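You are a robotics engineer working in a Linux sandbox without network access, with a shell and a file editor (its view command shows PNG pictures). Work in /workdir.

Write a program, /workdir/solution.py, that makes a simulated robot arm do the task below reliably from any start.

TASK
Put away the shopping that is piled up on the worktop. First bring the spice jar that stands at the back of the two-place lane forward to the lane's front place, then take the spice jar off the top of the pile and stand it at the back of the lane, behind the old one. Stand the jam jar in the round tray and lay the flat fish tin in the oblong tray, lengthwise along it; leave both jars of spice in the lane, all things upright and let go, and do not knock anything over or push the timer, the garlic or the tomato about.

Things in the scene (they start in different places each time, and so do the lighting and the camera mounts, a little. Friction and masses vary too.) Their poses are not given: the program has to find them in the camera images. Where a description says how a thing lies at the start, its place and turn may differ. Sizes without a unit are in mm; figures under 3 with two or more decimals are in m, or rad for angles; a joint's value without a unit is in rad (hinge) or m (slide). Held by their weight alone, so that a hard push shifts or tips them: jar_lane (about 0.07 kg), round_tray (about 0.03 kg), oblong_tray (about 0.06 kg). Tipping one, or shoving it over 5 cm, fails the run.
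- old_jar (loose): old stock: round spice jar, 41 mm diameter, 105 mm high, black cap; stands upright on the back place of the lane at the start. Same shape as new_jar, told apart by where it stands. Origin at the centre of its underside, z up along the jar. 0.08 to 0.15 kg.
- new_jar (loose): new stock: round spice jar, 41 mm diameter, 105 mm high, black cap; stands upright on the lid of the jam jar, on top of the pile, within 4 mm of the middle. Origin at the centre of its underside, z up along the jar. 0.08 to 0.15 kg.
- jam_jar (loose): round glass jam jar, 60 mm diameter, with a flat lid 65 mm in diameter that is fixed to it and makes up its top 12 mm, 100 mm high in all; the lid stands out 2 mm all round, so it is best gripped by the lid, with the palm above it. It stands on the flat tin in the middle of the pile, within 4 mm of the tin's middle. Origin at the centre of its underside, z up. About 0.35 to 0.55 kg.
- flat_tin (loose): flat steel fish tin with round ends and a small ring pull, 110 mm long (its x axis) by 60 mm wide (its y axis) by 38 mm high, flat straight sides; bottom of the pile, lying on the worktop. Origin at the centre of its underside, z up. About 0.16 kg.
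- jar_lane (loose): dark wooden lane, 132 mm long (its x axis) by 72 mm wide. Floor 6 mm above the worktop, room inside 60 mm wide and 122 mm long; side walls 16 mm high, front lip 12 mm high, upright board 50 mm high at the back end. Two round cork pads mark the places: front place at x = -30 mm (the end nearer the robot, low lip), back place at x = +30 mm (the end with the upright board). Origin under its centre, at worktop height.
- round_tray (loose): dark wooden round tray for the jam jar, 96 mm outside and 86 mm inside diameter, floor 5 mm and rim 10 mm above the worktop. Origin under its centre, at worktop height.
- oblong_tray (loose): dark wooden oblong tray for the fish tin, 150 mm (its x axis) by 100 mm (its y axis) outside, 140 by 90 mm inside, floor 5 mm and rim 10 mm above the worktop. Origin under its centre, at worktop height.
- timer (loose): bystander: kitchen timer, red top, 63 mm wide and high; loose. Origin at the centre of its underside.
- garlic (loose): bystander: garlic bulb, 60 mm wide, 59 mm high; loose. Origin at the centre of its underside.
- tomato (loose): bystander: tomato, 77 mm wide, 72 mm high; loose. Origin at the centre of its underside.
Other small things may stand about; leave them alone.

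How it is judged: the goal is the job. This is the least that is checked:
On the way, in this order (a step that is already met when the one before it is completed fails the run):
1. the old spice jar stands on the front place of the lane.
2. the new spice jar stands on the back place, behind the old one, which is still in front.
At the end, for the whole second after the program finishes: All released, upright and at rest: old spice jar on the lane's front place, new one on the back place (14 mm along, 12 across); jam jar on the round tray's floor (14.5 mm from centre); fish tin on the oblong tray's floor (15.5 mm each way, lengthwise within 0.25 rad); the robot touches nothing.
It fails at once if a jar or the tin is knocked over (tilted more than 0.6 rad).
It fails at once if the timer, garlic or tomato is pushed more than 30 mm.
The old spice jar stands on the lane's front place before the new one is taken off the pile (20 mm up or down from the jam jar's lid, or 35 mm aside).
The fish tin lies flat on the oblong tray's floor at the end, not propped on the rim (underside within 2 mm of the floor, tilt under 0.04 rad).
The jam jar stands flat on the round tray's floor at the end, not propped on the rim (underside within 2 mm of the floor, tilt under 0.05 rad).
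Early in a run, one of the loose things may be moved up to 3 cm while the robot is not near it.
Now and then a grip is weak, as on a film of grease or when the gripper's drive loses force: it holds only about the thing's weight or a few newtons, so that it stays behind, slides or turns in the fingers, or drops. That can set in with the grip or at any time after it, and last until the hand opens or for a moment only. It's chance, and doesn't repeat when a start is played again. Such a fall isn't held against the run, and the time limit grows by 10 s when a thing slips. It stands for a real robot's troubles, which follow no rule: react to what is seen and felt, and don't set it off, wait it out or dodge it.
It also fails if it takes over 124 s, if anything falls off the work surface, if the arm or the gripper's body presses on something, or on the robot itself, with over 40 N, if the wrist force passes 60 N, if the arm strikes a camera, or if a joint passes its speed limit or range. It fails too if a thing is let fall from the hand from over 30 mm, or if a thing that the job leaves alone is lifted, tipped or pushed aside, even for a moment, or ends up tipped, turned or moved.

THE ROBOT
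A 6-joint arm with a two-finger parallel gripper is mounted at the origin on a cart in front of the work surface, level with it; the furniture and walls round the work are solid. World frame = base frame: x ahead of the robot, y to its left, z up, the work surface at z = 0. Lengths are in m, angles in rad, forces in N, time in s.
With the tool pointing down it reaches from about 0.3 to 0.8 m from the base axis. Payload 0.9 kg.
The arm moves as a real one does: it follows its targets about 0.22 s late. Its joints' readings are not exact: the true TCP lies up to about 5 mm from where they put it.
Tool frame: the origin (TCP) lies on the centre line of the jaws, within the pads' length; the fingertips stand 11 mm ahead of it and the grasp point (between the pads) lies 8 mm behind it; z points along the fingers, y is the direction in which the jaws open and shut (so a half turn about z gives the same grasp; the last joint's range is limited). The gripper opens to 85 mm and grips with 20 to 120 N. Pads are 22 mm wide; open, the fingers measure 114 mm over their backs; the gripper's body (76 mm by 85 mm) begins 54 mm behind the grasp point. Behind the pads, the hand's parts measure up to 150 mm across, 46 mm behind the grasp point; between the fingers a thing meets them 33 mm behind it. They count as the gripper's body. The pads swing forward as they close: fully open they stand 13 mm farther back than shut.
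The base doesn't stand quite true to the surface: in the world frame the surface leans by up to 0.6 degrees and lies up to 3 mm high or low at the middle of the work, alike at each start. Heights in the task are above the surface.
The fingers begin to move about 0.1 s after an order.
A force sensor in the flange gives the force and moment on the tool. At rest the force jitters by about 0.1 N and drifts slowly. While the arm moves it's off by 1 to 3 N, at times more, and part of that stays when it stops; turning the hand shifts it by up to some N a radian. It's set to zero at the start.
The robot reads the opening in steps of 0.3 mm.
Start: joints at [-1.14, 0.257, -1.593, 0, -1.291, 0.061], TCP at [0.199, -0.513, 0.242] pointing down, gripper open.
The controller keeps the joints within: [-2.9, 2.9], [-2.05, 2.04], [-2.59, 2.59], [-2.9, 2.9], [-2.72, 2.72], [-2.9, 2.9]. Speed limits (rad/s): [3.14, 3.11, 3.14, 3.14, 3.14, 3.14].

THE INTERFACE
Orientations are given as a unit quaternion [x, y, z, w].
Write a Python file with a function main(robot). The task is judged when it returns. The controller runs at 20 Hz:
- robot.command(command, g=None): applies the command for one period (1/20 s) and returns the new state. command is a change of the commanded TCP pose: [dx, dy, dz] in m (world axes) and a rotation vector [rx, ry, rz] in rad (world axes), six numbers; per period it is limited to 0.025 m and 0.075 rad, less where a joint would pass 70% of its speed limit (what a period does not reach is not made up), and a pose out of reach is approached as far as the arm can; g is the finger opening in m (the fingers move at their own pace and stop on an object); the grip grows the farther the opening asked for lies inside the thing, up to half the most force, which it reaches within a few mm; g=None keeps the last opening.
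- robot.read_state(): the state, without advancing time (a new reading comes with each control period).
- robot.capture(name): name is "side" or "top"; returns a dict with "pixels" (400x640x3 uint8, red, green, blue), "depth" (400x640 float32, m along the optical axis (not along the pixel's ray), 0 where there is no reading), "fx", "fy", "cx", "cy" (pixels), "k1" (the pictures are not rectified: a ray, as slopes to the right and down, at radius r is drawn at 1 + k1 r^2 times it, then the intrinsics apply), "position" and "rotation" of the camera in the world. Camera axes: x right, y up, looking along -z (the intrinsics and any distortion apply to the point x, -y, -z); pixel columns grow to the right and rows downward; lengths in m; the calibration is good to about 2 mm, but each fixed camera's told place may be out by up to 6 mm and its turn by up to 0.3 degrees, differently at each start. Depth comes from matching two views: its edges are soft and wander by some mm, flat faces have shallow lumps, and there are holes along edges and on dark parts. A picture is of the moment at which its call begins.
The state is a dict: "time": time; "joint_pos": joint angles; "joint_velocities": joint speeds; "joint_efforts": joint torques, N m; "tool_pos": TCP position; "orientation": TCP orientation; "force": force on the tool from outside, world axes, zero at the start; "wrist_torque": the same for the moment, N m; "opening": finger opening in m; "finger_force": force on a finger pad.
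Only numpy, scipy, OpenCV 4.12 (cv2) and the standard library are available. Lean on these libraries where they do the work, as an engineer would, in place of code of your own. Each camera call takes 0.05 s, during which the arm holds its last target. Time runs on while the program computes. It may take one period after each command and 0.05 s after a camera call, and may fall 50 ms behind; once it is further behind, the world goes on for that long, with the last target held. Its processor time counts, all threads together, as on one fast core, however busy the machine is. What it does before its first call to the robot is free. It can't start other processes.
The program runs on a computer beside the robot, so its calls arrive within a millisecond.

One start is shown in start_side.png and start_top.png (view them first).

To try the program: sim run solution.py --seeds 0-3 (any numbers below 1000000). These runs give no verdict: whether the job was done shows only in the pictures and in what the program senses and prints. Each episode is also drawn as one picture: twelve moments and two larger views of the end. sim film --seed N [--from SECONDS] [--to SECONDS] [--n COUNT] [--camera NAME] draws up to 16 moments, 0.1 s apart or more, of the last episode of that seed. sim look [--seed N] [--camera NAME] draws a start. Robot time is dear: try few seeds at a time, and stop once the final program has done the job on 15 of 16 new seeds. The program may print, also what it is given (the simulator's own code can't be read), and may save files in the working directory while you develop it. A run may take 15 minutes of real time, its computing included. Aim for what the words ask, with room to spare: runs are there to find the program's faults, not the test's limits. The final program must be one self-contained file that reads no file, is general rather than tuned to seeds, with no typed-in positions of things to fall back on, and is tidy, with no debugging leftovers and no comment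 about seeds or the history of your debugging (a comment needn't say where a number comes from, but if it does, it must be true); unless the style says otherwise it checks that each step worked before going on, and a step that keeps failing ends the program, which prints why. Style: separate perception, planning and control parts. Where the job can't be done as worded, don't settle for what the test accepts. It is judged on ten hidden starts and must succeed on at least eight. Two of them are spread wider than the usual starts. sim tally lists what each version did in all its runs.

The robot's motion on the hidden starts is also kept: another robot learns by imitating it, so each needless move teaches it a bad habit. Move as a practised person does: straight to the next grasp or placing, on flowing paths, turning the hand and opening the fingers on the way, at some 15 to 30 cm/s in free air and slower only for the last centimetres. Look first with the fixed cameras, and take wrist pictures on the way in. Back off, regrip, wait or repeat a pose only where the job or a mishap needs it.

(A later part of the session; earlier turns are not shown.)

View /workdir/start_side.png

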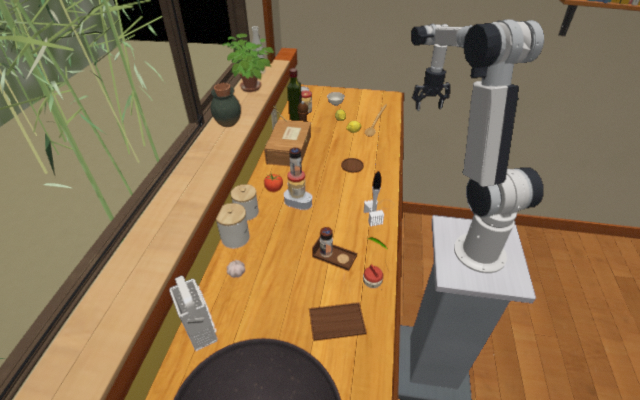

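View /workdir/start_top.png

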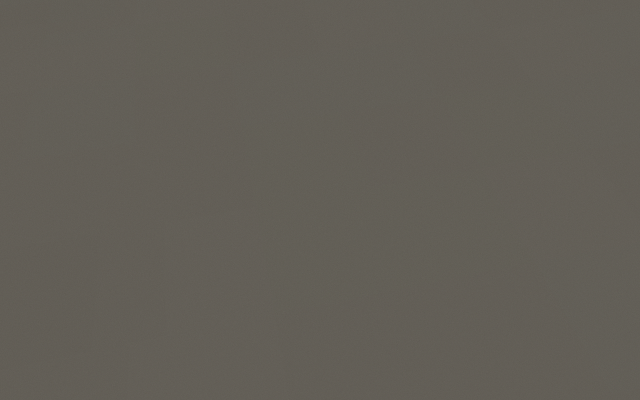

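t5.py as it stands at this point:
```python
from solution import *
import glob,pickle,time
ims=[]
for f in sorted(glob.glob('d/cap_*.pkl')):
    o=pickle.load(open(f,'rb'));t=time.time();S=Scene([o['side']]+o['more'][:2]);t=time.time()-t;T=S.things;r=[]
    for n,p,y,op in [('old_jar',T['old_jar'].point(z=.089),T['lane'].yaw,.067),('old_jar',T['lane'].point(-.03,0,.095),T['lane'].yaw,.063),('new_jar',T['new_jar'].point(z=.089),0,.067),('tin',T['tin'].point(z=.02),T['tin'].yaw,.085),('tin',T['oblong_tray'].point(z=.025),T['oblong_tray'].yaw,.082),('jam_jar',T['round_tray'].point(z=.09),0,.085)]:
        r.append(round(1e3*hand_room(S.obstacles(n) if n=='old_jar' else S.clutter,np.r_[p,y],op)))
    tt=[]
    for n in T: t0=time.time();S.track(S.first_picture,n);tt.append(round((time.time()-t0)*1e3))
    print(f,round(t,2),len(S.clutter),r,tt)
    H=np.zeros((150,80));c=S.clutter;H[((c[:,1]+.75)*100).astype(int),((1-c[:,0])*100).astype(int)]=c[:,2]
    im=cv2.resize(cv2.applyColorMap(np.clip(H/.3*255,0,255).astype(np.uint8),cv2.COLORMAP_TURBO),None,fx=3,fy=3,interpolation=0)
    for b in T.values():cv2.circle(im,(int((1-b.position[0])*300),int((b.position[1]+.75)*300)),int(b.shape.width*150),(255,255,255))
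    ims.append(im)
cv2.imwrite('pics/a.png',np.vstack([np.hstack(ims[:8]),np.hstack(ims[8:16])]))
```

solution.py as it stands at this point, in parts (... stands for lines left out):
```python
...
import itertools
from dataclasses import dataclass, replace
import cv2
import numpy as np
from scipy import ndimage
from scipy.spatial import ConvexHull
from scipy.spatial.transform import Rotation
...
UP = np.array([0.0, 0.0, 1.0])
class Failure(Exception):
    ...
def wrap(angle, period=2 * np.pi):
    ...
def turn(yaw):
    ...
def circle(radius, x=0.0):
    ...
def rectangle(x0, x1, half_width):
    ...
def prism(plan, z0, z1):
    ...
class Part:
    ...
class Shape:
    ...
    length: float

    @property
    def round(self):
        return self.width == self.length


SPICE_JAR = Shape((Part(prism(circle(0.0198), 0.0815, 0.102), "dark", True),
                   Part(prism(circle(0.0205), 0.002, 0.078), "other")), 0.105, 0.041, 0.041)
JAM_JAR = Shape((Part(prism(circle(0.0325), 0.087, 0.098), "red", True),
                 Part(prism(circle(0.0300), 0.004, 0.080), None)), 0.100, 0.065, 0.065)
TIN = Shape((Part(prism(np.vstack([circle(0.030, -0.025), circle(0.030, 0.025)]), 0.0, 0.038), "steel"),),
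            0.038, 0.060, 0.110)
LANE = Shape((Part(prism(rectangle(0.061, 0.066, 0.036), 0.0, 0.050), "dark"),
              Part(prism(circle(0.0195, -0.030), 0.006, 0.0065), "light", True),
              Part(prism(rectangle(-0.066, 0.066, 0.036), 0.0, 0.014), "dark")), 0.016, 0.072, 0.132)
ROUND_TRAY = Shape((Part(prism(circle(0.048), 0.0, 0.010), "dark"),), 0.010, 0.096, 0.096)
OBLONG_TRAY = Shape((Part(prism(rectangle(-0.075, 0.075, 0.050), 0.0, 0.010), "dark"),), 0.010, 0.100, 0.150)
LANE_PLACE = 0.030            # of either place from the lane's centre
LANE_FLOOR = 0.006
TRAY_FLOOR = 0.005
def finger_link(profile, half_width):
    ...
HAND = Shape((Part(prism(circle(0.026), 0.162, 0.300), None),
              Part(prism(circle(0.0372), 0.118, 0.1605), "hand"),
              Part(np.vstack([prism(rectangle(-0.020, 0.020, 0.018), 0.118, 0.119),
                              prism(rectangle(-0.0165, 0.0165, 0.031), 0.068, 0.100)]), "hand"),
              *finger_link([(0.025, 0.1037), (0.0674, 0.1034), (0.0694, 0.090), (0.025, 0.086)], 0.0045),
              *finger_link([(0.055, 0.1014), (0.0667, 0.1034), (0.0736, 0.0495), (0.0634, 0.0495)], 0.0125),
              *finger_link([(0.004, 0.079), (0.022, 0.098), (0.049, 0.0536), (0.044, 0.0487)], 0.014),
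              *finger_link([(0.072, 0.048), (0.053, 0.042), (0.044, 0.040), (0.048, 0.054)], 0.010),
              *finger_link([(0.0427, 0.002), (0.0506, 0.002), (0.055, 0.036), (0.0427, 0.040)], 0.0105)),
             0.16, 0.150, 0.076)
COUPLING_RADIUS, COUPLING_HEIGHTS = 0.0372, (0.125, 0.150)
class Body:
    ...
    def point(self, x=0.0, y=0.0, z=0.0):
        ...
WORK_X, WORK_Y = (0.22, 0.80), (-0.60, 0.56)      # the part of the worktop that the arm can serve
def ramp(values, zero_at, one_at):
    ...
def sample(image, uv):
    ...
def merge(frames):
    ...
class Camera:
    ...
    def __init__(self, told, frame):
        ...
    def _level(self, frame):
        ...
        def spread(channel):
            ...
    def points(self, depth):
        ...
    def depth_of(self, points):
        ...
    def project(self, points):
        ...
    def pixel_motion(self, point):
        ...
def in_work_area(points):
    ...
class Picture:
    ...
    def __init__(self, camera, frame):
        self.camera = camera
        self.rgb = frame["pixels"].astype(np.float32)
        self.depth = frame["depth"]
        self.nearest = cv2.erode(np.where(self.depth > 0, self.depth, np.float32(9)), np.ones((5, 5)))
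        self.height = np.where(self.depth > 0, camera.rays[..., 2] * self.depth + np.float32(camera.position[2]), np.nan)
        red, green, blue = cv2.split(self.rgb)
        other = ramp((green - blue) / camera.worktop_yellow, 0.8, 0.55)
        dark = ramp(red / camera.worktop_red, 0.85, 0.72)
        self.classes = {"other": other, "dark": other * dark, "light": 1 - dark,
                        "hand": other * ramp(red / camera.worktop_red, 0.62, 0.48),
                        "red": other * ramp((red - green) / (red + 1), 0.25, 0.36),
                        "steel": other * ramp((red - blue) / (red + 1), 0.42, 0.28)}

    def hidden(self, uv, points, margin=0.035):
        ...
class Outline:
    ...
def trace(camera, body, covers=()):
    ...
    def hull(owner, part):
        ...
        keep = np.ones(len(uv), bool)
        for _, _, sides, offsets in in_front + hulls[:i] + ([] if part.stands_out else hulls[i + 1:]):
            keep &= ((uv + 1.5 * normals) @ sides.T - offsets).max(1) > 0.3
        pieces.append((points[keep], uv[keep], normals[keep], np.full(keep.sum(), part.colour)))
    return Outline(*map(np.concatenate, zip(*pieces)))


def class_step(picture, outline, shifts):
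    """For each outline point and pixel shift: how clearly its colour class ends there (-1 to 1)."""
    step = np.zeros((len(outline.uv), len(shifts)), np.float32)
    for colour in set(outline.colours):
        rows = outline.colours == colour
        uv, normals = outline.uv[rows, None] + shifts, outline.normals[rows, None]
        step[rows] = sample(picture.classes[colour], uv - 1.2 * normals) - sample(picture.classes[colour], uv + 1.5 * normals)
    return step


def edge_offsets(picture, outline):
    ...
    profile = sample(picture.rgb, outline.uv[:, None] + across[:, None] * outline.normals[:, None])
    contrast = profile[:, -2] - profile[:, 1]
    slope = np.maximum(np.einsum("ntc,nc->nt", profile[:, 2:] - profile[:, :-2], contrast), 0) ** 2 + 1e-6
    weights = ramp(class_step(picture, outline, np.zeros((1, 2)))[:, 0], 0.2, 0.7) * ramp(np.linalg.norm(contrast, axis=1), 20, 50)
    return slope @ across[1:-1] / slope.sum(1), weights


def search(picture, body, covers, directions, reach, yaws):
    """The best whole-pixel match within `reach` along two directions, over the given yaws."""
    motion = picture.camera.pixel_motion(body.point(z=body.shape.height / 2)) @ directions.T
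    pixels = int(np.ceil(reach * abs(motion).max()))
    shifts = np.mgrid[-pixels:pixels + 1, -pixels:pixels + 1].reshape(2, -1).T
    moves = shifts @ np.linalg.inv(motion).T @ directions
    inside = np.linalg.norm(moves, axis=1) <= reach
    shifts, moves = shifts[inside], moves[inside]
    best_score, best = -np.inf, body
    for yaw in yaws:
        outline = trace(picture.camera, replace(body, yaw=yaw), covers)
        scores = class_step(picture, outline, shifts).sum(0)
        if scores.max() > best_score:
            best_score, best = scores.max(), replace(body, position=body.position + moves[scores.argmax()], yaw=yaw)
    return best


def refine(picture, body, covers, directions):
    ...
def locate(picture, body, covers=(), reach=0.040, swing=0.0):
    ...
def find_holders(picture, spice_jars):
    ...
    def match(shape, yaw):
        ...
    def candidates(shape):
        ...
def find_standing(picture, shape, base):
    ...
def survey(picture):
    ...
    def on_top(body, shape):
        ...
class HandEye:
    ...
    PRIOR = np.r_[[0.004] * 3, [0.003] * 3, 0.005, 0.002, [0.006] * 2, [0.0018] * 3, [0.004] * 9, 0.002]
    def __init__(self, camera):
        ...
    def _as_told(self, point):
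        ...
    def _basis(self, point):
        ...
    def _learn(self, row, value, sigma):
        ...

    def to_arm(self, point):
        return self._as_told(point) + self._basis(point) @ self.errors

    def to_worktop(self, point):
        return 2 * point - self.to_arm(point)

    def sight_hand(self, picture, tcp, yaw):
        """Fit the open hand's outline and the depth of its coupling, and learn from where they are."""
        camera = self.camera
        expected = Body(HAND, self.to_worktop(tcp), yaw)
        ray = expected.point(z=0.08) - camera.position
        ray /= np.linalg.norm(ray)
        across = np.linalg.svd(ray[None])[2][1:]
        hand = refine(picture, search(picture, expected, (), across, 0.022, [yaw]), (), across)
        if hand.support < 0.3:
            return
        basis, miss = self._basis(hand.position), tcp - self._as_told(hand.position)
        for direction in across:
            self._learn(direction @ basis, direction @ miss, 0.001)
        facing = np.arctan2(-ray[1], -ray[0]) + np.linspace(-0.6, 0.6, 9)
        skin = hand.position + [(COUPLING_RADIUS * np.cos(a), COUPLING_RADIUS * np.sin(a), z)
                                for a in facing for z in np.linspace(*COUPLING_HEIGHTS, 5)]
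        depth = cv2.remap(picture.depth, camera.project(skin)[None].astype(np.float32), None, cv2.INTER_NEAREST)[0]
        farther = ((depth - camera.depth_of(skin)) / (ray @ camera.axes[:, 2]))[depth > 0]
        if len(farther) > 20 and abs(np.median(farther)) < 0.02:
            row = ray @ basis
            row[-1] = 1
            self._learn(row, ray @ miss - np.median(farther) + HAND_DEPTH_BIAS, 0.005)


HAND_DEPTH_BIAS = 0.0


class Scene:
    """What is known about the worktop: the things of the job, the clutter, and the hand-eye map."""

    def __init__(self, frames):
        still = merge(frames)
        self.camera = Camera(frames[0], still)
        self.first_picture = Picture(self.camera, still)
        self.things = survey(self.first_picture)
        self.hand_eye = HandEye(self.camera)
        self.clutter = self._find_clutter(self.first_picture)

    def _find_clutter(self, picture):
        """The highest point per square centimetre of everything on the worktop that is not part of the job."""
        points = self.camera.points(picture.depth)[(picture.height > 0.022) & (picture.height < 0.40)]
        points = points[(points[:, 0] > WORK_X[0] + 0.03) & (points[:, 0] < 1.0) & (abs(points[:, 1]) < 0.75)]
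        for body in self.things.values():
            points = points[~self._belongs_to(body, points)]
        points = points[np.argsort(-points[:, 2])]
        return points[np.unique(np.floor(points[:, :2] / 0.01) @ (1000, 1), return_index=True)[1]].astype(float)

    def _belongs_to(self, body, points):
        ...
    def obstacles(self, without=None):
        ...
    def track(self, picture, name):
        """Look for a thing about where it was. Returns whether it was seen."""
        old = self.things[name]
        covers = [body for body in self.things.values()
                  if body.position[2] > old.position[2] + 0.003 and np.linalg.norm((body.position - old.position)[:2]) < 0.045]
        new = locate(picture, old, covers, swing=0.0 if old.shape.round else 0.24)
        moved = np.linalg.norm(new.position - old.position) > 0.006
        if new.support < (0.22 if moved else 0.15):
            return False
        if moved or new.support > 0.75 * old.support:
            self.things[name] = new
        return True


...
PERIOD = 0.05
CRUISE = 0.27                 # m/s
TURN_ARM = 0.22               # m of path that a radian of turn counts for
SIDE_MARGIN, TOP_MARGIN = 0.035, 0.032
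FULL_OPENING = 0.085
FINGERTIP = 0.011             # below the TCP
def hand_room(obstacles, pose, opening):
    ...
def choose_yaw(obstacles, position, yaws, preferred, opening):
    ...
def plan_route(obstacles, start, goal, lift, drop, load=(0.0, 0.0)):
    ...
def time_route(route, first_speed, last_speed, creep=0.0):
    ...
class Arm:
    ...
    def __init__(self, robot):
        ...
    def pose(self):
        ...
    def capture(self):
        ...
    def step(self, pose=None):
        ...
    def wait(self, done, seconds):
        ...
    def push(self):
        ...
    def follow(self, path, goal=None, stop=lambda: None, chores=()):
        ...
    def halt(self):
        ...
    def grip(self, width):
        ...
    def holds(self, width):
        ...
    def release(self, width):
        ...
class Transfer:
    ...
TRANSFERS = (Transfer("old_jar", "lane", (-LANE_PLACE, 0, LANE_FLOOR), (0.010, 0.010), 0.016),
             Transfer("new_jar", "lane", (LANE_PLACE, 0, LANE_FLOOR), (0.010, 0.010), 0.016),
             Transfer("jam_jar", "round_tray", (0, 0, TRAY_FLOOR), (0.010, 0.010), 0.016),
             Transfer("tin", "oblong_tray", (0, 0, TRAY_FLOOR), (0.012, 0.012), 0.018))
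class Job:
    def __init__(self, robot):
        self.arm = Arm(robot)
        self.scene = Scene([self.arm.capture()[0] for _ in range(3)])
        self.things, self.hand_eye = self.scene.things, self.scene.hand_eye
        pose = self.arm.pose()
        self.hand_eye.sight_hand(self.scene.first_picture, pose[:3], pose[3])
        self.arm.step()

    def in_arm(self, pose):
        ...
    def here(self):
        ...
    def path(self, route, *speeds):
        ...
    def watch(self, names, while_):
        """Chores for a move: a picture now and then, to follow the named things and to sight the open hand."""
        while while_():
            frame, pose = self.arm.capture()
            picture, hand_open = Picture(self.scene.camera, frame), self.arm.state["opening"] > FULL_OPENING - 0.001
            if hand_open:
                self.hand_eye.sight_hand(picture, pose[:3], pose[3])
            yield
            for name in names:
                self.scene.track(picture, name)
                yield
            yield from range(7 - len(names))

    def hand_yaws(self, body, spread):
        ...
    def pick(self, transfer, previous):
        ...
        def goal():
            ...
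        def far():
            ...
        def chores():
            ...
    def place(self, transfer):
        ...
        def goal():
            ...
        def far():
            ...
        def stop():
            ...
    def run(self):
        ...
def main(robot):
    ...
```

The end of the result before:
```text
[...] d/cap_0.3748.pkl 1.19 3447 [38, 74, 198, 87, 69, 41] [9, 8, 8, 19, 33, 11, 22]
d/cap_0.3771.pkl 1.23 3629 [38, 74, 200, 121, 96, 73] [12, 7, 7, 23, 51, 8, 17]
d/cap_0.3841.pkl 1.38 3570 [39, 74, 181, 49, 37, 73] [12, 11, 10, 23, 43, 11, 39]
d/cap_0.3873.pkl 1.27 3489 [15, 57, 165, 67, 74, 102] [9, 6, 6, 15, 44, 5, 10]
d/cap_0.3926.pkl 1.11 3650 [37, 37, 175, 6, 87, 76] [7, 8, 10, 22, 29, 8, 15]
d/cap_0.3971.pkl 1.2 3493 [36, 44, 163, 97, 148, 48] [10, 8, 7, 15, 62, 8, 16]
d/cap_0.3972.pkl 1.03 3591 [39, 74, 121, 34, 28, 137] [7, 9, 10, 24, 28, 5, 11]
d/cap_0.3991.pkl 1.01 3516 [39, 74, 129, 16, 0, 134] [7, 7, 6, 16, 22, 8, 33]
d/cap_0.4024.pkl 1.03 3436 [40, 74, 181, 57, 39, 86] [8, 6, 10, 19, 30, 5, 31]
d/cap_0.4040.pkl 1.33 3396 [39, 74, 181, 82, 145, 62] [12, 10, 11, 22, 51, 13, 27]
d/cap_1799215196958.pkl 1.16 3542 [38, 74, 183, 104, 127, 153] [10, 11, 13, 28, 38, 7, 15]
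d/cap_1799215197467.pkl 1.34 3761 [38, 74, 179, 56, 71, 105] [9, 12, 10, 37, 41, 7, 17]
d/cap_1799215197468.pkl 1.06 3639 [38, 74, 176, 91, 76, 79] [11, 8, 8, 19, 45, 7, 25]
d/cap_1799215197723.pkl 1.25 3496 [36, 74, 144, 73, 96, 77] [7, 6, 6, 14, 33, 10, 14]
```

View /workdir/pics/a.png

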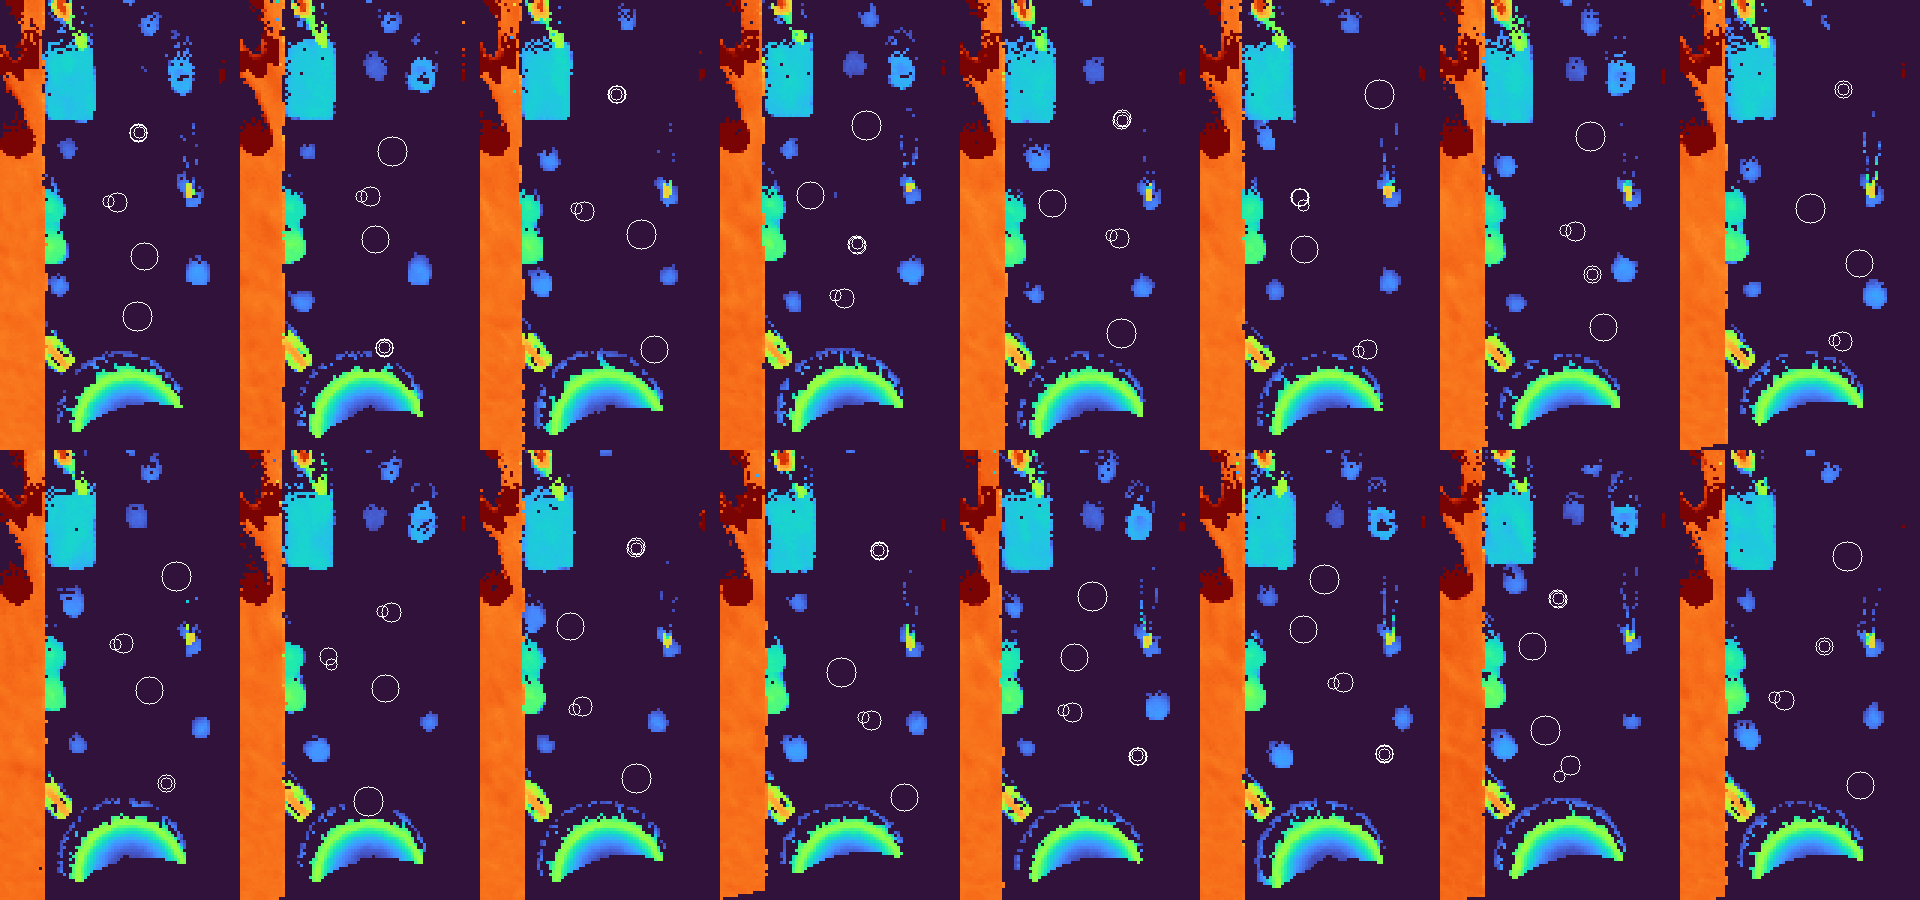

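```bash
cd /workdir; python3 - <<'E'
s=open('solution.py').read()
a=s.index("def class_step(");b=s.index("def search(")
s=s[:a]+'''def edge_strength(picture, outline, shifts):
    """For each outline point and pixel shift, 0 to 1: the right colour lies inside and something else outside."""
    strength = np.zeros((len(outline.uv), len(shifts)), np.float32)
    for colour in set(outline.colours):
        rows = outline.colours == colour
        uv, normals = outline.uv[rows, None] + shifts, outline.normals[rows, None]
        inner, outer = uv - 1.2 * normals, uv + 1.5 * normals
        differs = 1 - sample(picture.classes[colour], outer)
        if colour in ("cap", "steel"):                # these may stand before things of the same class
            contrast = abs(sample(picture.rgb, outer) - sample(picture.rgb, inner)).max(2)
            differs = np.maximum(differs, 0.7 * ramp(contrast, 15, 40))
        strength[rows] = sample(picture.classes[colour], inner) * differs
    return strength


def edge_offsets(picture, outline):
    """Distance in pixels from each outline point to the edge beside it, and a weight for that edge."""
    across = np.arange(-2.5, 2.6, 0.5)
    profile = sample(picture.rgb, outline.uv[:, None] + across[:, None] * outline.normals[:, None])
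    contrast = profile[:, -2] - profile[:, 1]
    slope = np.maximum(np.einsum("ntc,nc->nt", profile[:, 2:] - profile[:, :-2], contrast), 0) ** 2 + 1e-6
    weights = ramp(edge_strength(picture, outline, np.zeros((1, 2)))[:, 0], 0.25, 0.7)
    return slope @ across[1:-1] / slope.sum(1), weights * ramp(np.linalg.norm(contrast, axis=1), 20, 45)


'''+s[b:]
s=s.replace("class_step(picture, outline, shifts)","edge_strength(picture, outline, shifts)")
s=s.replace('0.102), "dark"','0.102), "cap"').replace('"dark": other * dark,','"dark": other * dark, "cap": other * dark,')
s=s.replace('''        new = locate(picture, old, covers, swing=0.0 if old.shape.round else 0.24)
        moved = np.linalg.norm(new.position - old.position) > 0.006
        if new.support < (0.22 if moved else 0.15):
            return False
        if moved or new.support > 0.75 * old.support:
            self.things[name] = new
        return True
''','''        near = locate(picture, old, covers, reach=0.008)
        if near.support < max(0.3, 0.75 * old.support):
            far = locate(picture, old, covers, swing=0.0 if old.shape.round else 0.24)
            if far.support > max(0.22, 1.5 * near.support):
                self.things[name] = far
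                return True
        if near.support > max(0.18, 0.75 * old.support):
            self.things[name] = near
        return near.support > 0.18
''')
s=s.replace("def __init__(self, frames):\n        still","def __init__(self, frames, pose):\n        still")
s=s.replace('''        self.first_picture = Picture(self.camera, still)
        self.things = survey(self.first_picture)
        self.hand_eye = HandEye(self.camera)
        self.clutter = self._find_clutter(self.first_picture)
''','''        self.first_picture = picture = Picture(self.camera, still)
        self.things = survey(picture)
        self.hand_eye = HandEye(self.camera)
        self.hand_eye.sight_hand(picture, pose)
        self.clutter = self._find_clutter(picture, Body(HAND, self.hand_eye.to_worktop(pose[:3]), pose[3]))
''')
s=s.replace("def _find_clutter(self, picture):","def _find_clutter(self, picture, hand):")
s=s.replace('''        points = self.camera.points(picture.depth)[(picture.height > 0.022) & (picture.height < 0.40)]
''','''        smeared = picture.depth > cv2.erode(picture.nearest, np.ones((3, 3))) + 0.035
        points = self.camera.points(picture.depth)[(picture.height > 0.022) & (picture.height < 0.40) & ~smeared]
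''').replace("for body in self.things.values():\n            points = points[~","for body in (hand, *self.things.values()):\n            points = points[~")
s=s.replace("def sight_hand(self, picture, tcp, yaw):","def sight_hand(self, picture, pose):").replace("        camera = self.camera\n        expected","        camera, tcp, yaw = self.camera, pose[:3], pose[3]\n        expected")
s=s.replace("sight_hand(picture, pose[:3], pose[3])","sight_hand(picture, pose)")
s=s.replace('''range(3)])
        self.things, self.hand_eye = self.scene.things, self.scene.hand_eye
        pose = self.arm.pose()
        self.hand_eye.sight_hand(self.scene.first_picture, pose[:3], pose[3])
''','''range(3)], self.arm.pose())
        self.things, self.hand_eye = self.scene.things, self.scene.hand_eye
''')
open('solution.py','w').write(s)
E
export OMP_NUM_THREADS=1; python3 t1.py solution | cut -c1-170; sed -i "s/o\['more'\]\[:2\])/o['more'][:2],np.r_[o['s']['tool_pos'],-1.2])/" t5.py; python3 t5.py
cat > t6.py <<'E'
from solution import *
import pickle
o=pickle.load(open('d/cap_0.3991.pkl','rb'));S=Scene([o['side']]+o['more'],np.r_[o['s']['tool_pos'],-1.2]);p=S.first_picture;P=S.camera.points(p.depth)
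u=int(S.camera.project(np.array([.58,.48,.16]))[0])
for v in range(320,350):print(v,p.rgb[v,u].round(),np.round(P[v,u]*1e3) if p.depth[v,u] else '', np.round(1e3*(S.camera.position+S.camera.rays[v,u]*(.16-S.camera.position[2])/S.camera.rays[v,u,2])))
print(S.things['oblong_tray'].position)
E
python3 t6.py
```

View /workdir/pics/a.png

```text
0.3709 0.10 0.010 0.55 tin [ 539 -310] 0.98 s0.48| lan [609 -74] -0.20 s0.70| rou [517 105] 0.00 s0.81| obl [541 305] -0.15 s0.84|
     old-lane [31.  2.] new-jam [-0.9 -2.8] jam-tin [-1.7  3.4] [0.55, 0.73, 0.67]
0.3722 0.09 0.025 0.57 tin [519 411] -1.55 s0.15| lan [566 -94] -0.10 s0.72| rou [549  48] 0.00 s0.87| obl [ 492 -244] 0.24 s0.92|
     old-lane [28.9  1.2] new-jam [ 1.6 -1.1] jam-tin [-1.3 -1.8] [0.51, 0.63, 0.57]
0.3748 0.06 0.005 0.57 tin [ 545 -434] -1.48 s0.45| lan [651 -46] -0.33 s0.74| rou [418 415] 0.00 s0.85| obl [461  33] 0.01 s0.91|
     old-lane [30.   0.9] new-jam [ 1.8 -0.2] jam-tin [-3.4 -2. ] [0.54, 0.71, 0.64]
0.3771 0.05 0.005 0.57 tin [542  68] -0.32 s0.69| lan [585 243] -0.30 s0.73| rou [699 -99] 0.00 s0.94| obl [ 512 -330] -0.01 s0.95|
     old-lane [32.   2.5] new-jam [-0.2 -3.4] jam-tin [ 1.5 -1.3] [0.53, 0.7, 0.66]
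0.3841 0.06 0.007 0.60 tin [ 459 -353] -1.30 s0.44| lan [468  44] -0.25 s0.74| rou [691 -71] 0.00 s0.86| obl [462 363] -0.11 s0.84|
     old-lane [29.6 -0.2] new-jam [-2.6 -0. ] jam-tin [2.7 4.1] [0.53, 0.75, 0.68]
0.3873 0.07 0.005 0.61 tin [668 -91] 0.97 s0.71| lan [441 414] 0.19 s0.63| rou [651  83] 0.00 s0.85| obl [ 401 -434] -0.30 s0.78|
     old-lane [31.8  0.2] new-jam [-2.9 -1.8] jam-tin [-1.  -0.9] [0.54, 0.37, 0.63]
0.3926 0.06 0.008 0.64 tin [492 166] 1.25 s0.50| lan [548  22] -0.22 s0.26| rou [456 342] 0.00 s0.73| obl [ 498 -294] 0.03 s0.83|
     old-lane [33.9  3.2] new-jam [-0.8 -1.9] jam-tin [ 1.1 -0.4] [0.55, 0.51, 0.56]
0.3971 0.07 0.006 0.65 tin [ 454 -452] -1.13 s0.53| lan [459 388] -0.18 s0.67| rou [402 128] 0.00 s0.76| obl [564 -56] 0.22 s0.88|
     old-lane [27.4  0.9] new-jam [1.9 1.1] jam-tin [ 0.5 -1.7] [0.43, 0.71, 0.65]
0.3972 0.06 0.009 0.61 tin [444 361] -0.13 s0.68| lan [ 588 -104] 0.20 s0.77| rou [500  51] 0.00 s0.85| obl [ 410 -327] -0.17 s0.65|
     old-lane [28.8 -2.7] new-jam [-0.5  1.5] jam-tin [0.4 0.5] [0.57, 0.65, 0.59]
0.3991 0.06 0.005 0.58 tin [707 -62] -1.33 s0.46| lan [ 495 -207] -0.16 s0.72| rou [516  45] 0.00 s0.84| obl [572 422] -0.18 s0.49|
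     old-lane [29.4  1.1] new-jam [-1.5  1.1] jam-tin [-2.9 -1.2] [0.54, 0.51, 0.63]
0.4024 0.06 0.005 0.56 tin [ 480 -427] -1.52 s0.48| lan [658 107] 0.24 s0.70| rou [ 698 -162] 0.00 s0.81| obl [477 345] -0.30 s0.82|
     old-lane [27.2  2.3] new-jam [-0.6 -0.6] jam-tin [1.  4.9] [0.54, 0.72, 0.67]
0.4040 0.06 0.005 0.66 tin [ 469 -414] -1.29 s0.44| lan [495 151] -0.34 s0.66| rou [385 409] 0.00 s0.71| obl [594  -9] 0.23 s0.75|
     old-lane [30.1 -0.1] new-jam [ 2.3 -1.9] jam-tin [-0.1  1.9] [0.4, 0.73, 0.66]
179921 0.07 0.008 0.51 tin [407 271] 1.18 s0.56| lan [625 126] -0.29 s0.72| rou [618 -59] 0.00 s0.90| obl [ 558 -261] -0.23 s0.94|
     old-lane [31.9  0.3] new-jam [ 0.9 -3. ] jam-tin [-0.7 -0.4] [0.52, 0.64, 0.65]
179921 0.06 0.005 0.56 tin [384 263] -1.32 s0.43| lan [523  27] 0.05 s0.71| rou [ 655 -151] 0.00 s0.88| obl [ 586 -319] 0.01 s0.94|
     old-lane [30.5  0.6] new-jam [-0.8  0.8] jam-tin [0.4 1.8] [0.52, 0.6, 0.63]
179921 0.06 0.005 0.51 tin [ 605 -252] -0.62 s0.61| lan [565 303] 0.31 s0.79| rou [693 -94] 0.00 s0.91| obl [647 184] 0.02 s0.81|
     old-lane [30.2 -3.8] new-jam [-1.5 -2. ] jam-tin [ 1.8 -1.8] [0.34, 0.57, 0.66]
179921 0.06 0.006 0.64 tin [518 -96] 0.96 s0.64| lan [651  84] -0.35 s0.70| rou [400 369] 0.00 s0.80| obl [ 442 -395] -0.35 s0.72|
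     old-lane [35.4  2.8] new-jam [-1.1  0.2] jam-tin [0.2 0.8] [0.53, 0.69, 0.67]
d/cap_0.3709.pkl 0.97 3198 [38, 74, 195, 89, 105, 137] [5, 4, 5, 5, 7, 3, 4]
d/cap_0.3722.pkl 0.72 3283 [39, 74, 84, 35, 150, 118] [4, 4, 4, 33, 6, 3, 3]
d/cap_0.3748.pkl 0.73 3062 [38, 74, 198, 87, 69, 41] [5, 4, 5, 5, 6, 3, 4]
d/cap_0.3771.pkl 0.76 3263 [38, 74, 199, 121, 96, 73] [5, 5, 5, 5, 7, 3, 4]
d/cap_0.3841.pkl 0.83 3190 [39, 74, 198, 117, 65, 73] [5, 4, 5, 5, 7, 3, 4]
d/cap_0.3873.pkl 1.09 3137 [15, 57, 166, 74, 74, 102] [5, 4, 4, 5, 7, 3, 3]
d/cap_0.3926.pkl 0.82 3282 [37, 37, 175, 6, 87, 84] [5, 5, 5, 5, 26, 3, 3]
d/cap_0.3971.pkl 0.84 3113 [37, 47, 212, 97, 148, 48] [5, 4, 4, 5, 7, 3, 3]
d/cap_0.3972.pkl 0.79 3248 [39, 74, 121, 62, 102, 137] [8, 8, 7, 9, 12, 6, 6]
d/cap_0.3991.pkl 0.8 3203 [39, 74, 129, 16, 0, 134] [5, 5, 5, 6, 8, 4, 4]
d/cap_0.4024.pkl 0.8 3109 [40, 74, 212, 57, 75, 86] [5, 5, 5, 6, 7, 3, 4]
d/cap_0.4040.pkl 1.02 3081 [38, 74, 214, 82, 145, 62] [6, 5, 5, 6, 8, 5, 4]
d/cap_1799215196958.pkl 0.94 3176 [38, 74, 183, 104, 127, 153] [5, 5, 5, 6, 7, 3, 3]
d/cap_1799215197467.pkl 0.92 3308 [38, 74, 179, 56, 71, 105] [5, 5, 5, 6, 8, 3, 4]
d/cap_1799215197468.pkl 0.78 3232 [38, 74, 175, 91, 76, 79] [6, 6, 6, 6, 9, 4, 4]
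d/cap_1799215197723.pkl 0.98 3147 [36, 74, 144, 73, 186, 82] [5, 5, 5, 6, 7, 4, 3]
320 [98. 66. 45.] [614. 397.   6.] [580. 480. 160.]
321 [100.  66.  46.] [613. 399.   5.] [580. 483. 160.]
322 [96. 65. 45.] [612. 403.   7.] [579. 485. 160.]
323 [94. 64. 46.] [612. 406.   5.] [578. 488. 160.]
324 [96. 65. 46.] [610. 412.  11.] [578. 490. 160.]
325 [96. 66. 48.] [606. 421.  23.] [577. 493. 160.]
326 [88. 64. 52.] [601. 436.  46.] [577. 495. 160.]
327 [71. 62. 65.]  [576. 498. 160.]
328 [63. 57. 60.]  [575. 500. 160.]
329 [56. 49. 49.] [578. 494. 143.] [575. 503. 160.]
330 [46. 38. 39.] [579. 495. 139.] [574. 505. 160.]
331 [38. 32. 33.] [578. 497. 139.] [574. 508. 160.]
332 [41. 37. 36.] [578. 499. 137.] [573. 510. 160.]
333 [46. 41. 39.] [578. 499. 133.] [573. 513. 160.]
334 [54. 45. 46.] [578. 501. 131.] [572. 515. 160.]
335 [57. 48. 49.] [578. 502. 127.] [571. 518. 160.]
336 [60. 52. 51.] [578. 502. 124.] [571. 520. 160.]
337 [59. 51. 50.] [578. 504. 122.] [570. 523. 160.]
338 [61. 51. 50.] [578. 506. 121.] [570. 525. 160.]
339 [60. 52. 51.] [578. 507. 118.] [569. 527. 160.]
340 [60. 52. 51.] [577. 509. 117.] [569. 530. 160.]
341 [61. 52. 52.] [578. 510. 113.] [568. 532. 160.]
342 [61. 52. 51.] [577. 512. 113.] [568. 535. 160.]
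343 [62. 53. 53.] [577. 513. 109.] [567. 537. 160.]
344 [60. 52. 51.] [577. 514. 107.] [566. 539. 160.]
345 [63. 54. 52.] [577. 516. 104.] [566. 542. 160.]
346 [66. 55. 54.] [577. 517. 101.] [565. 544. 160.]
347 [66. 56. 54.] [577. 519. 101.] [565. 546. 160.]
348 [65. 54. 54.] [577. 520.  97.] [564. 549. 160.]
349 [64. 54. 53.] [577. 522.  96.] [564. 551. 160.]
[0.57198079 0.42184955 0.        ]
```

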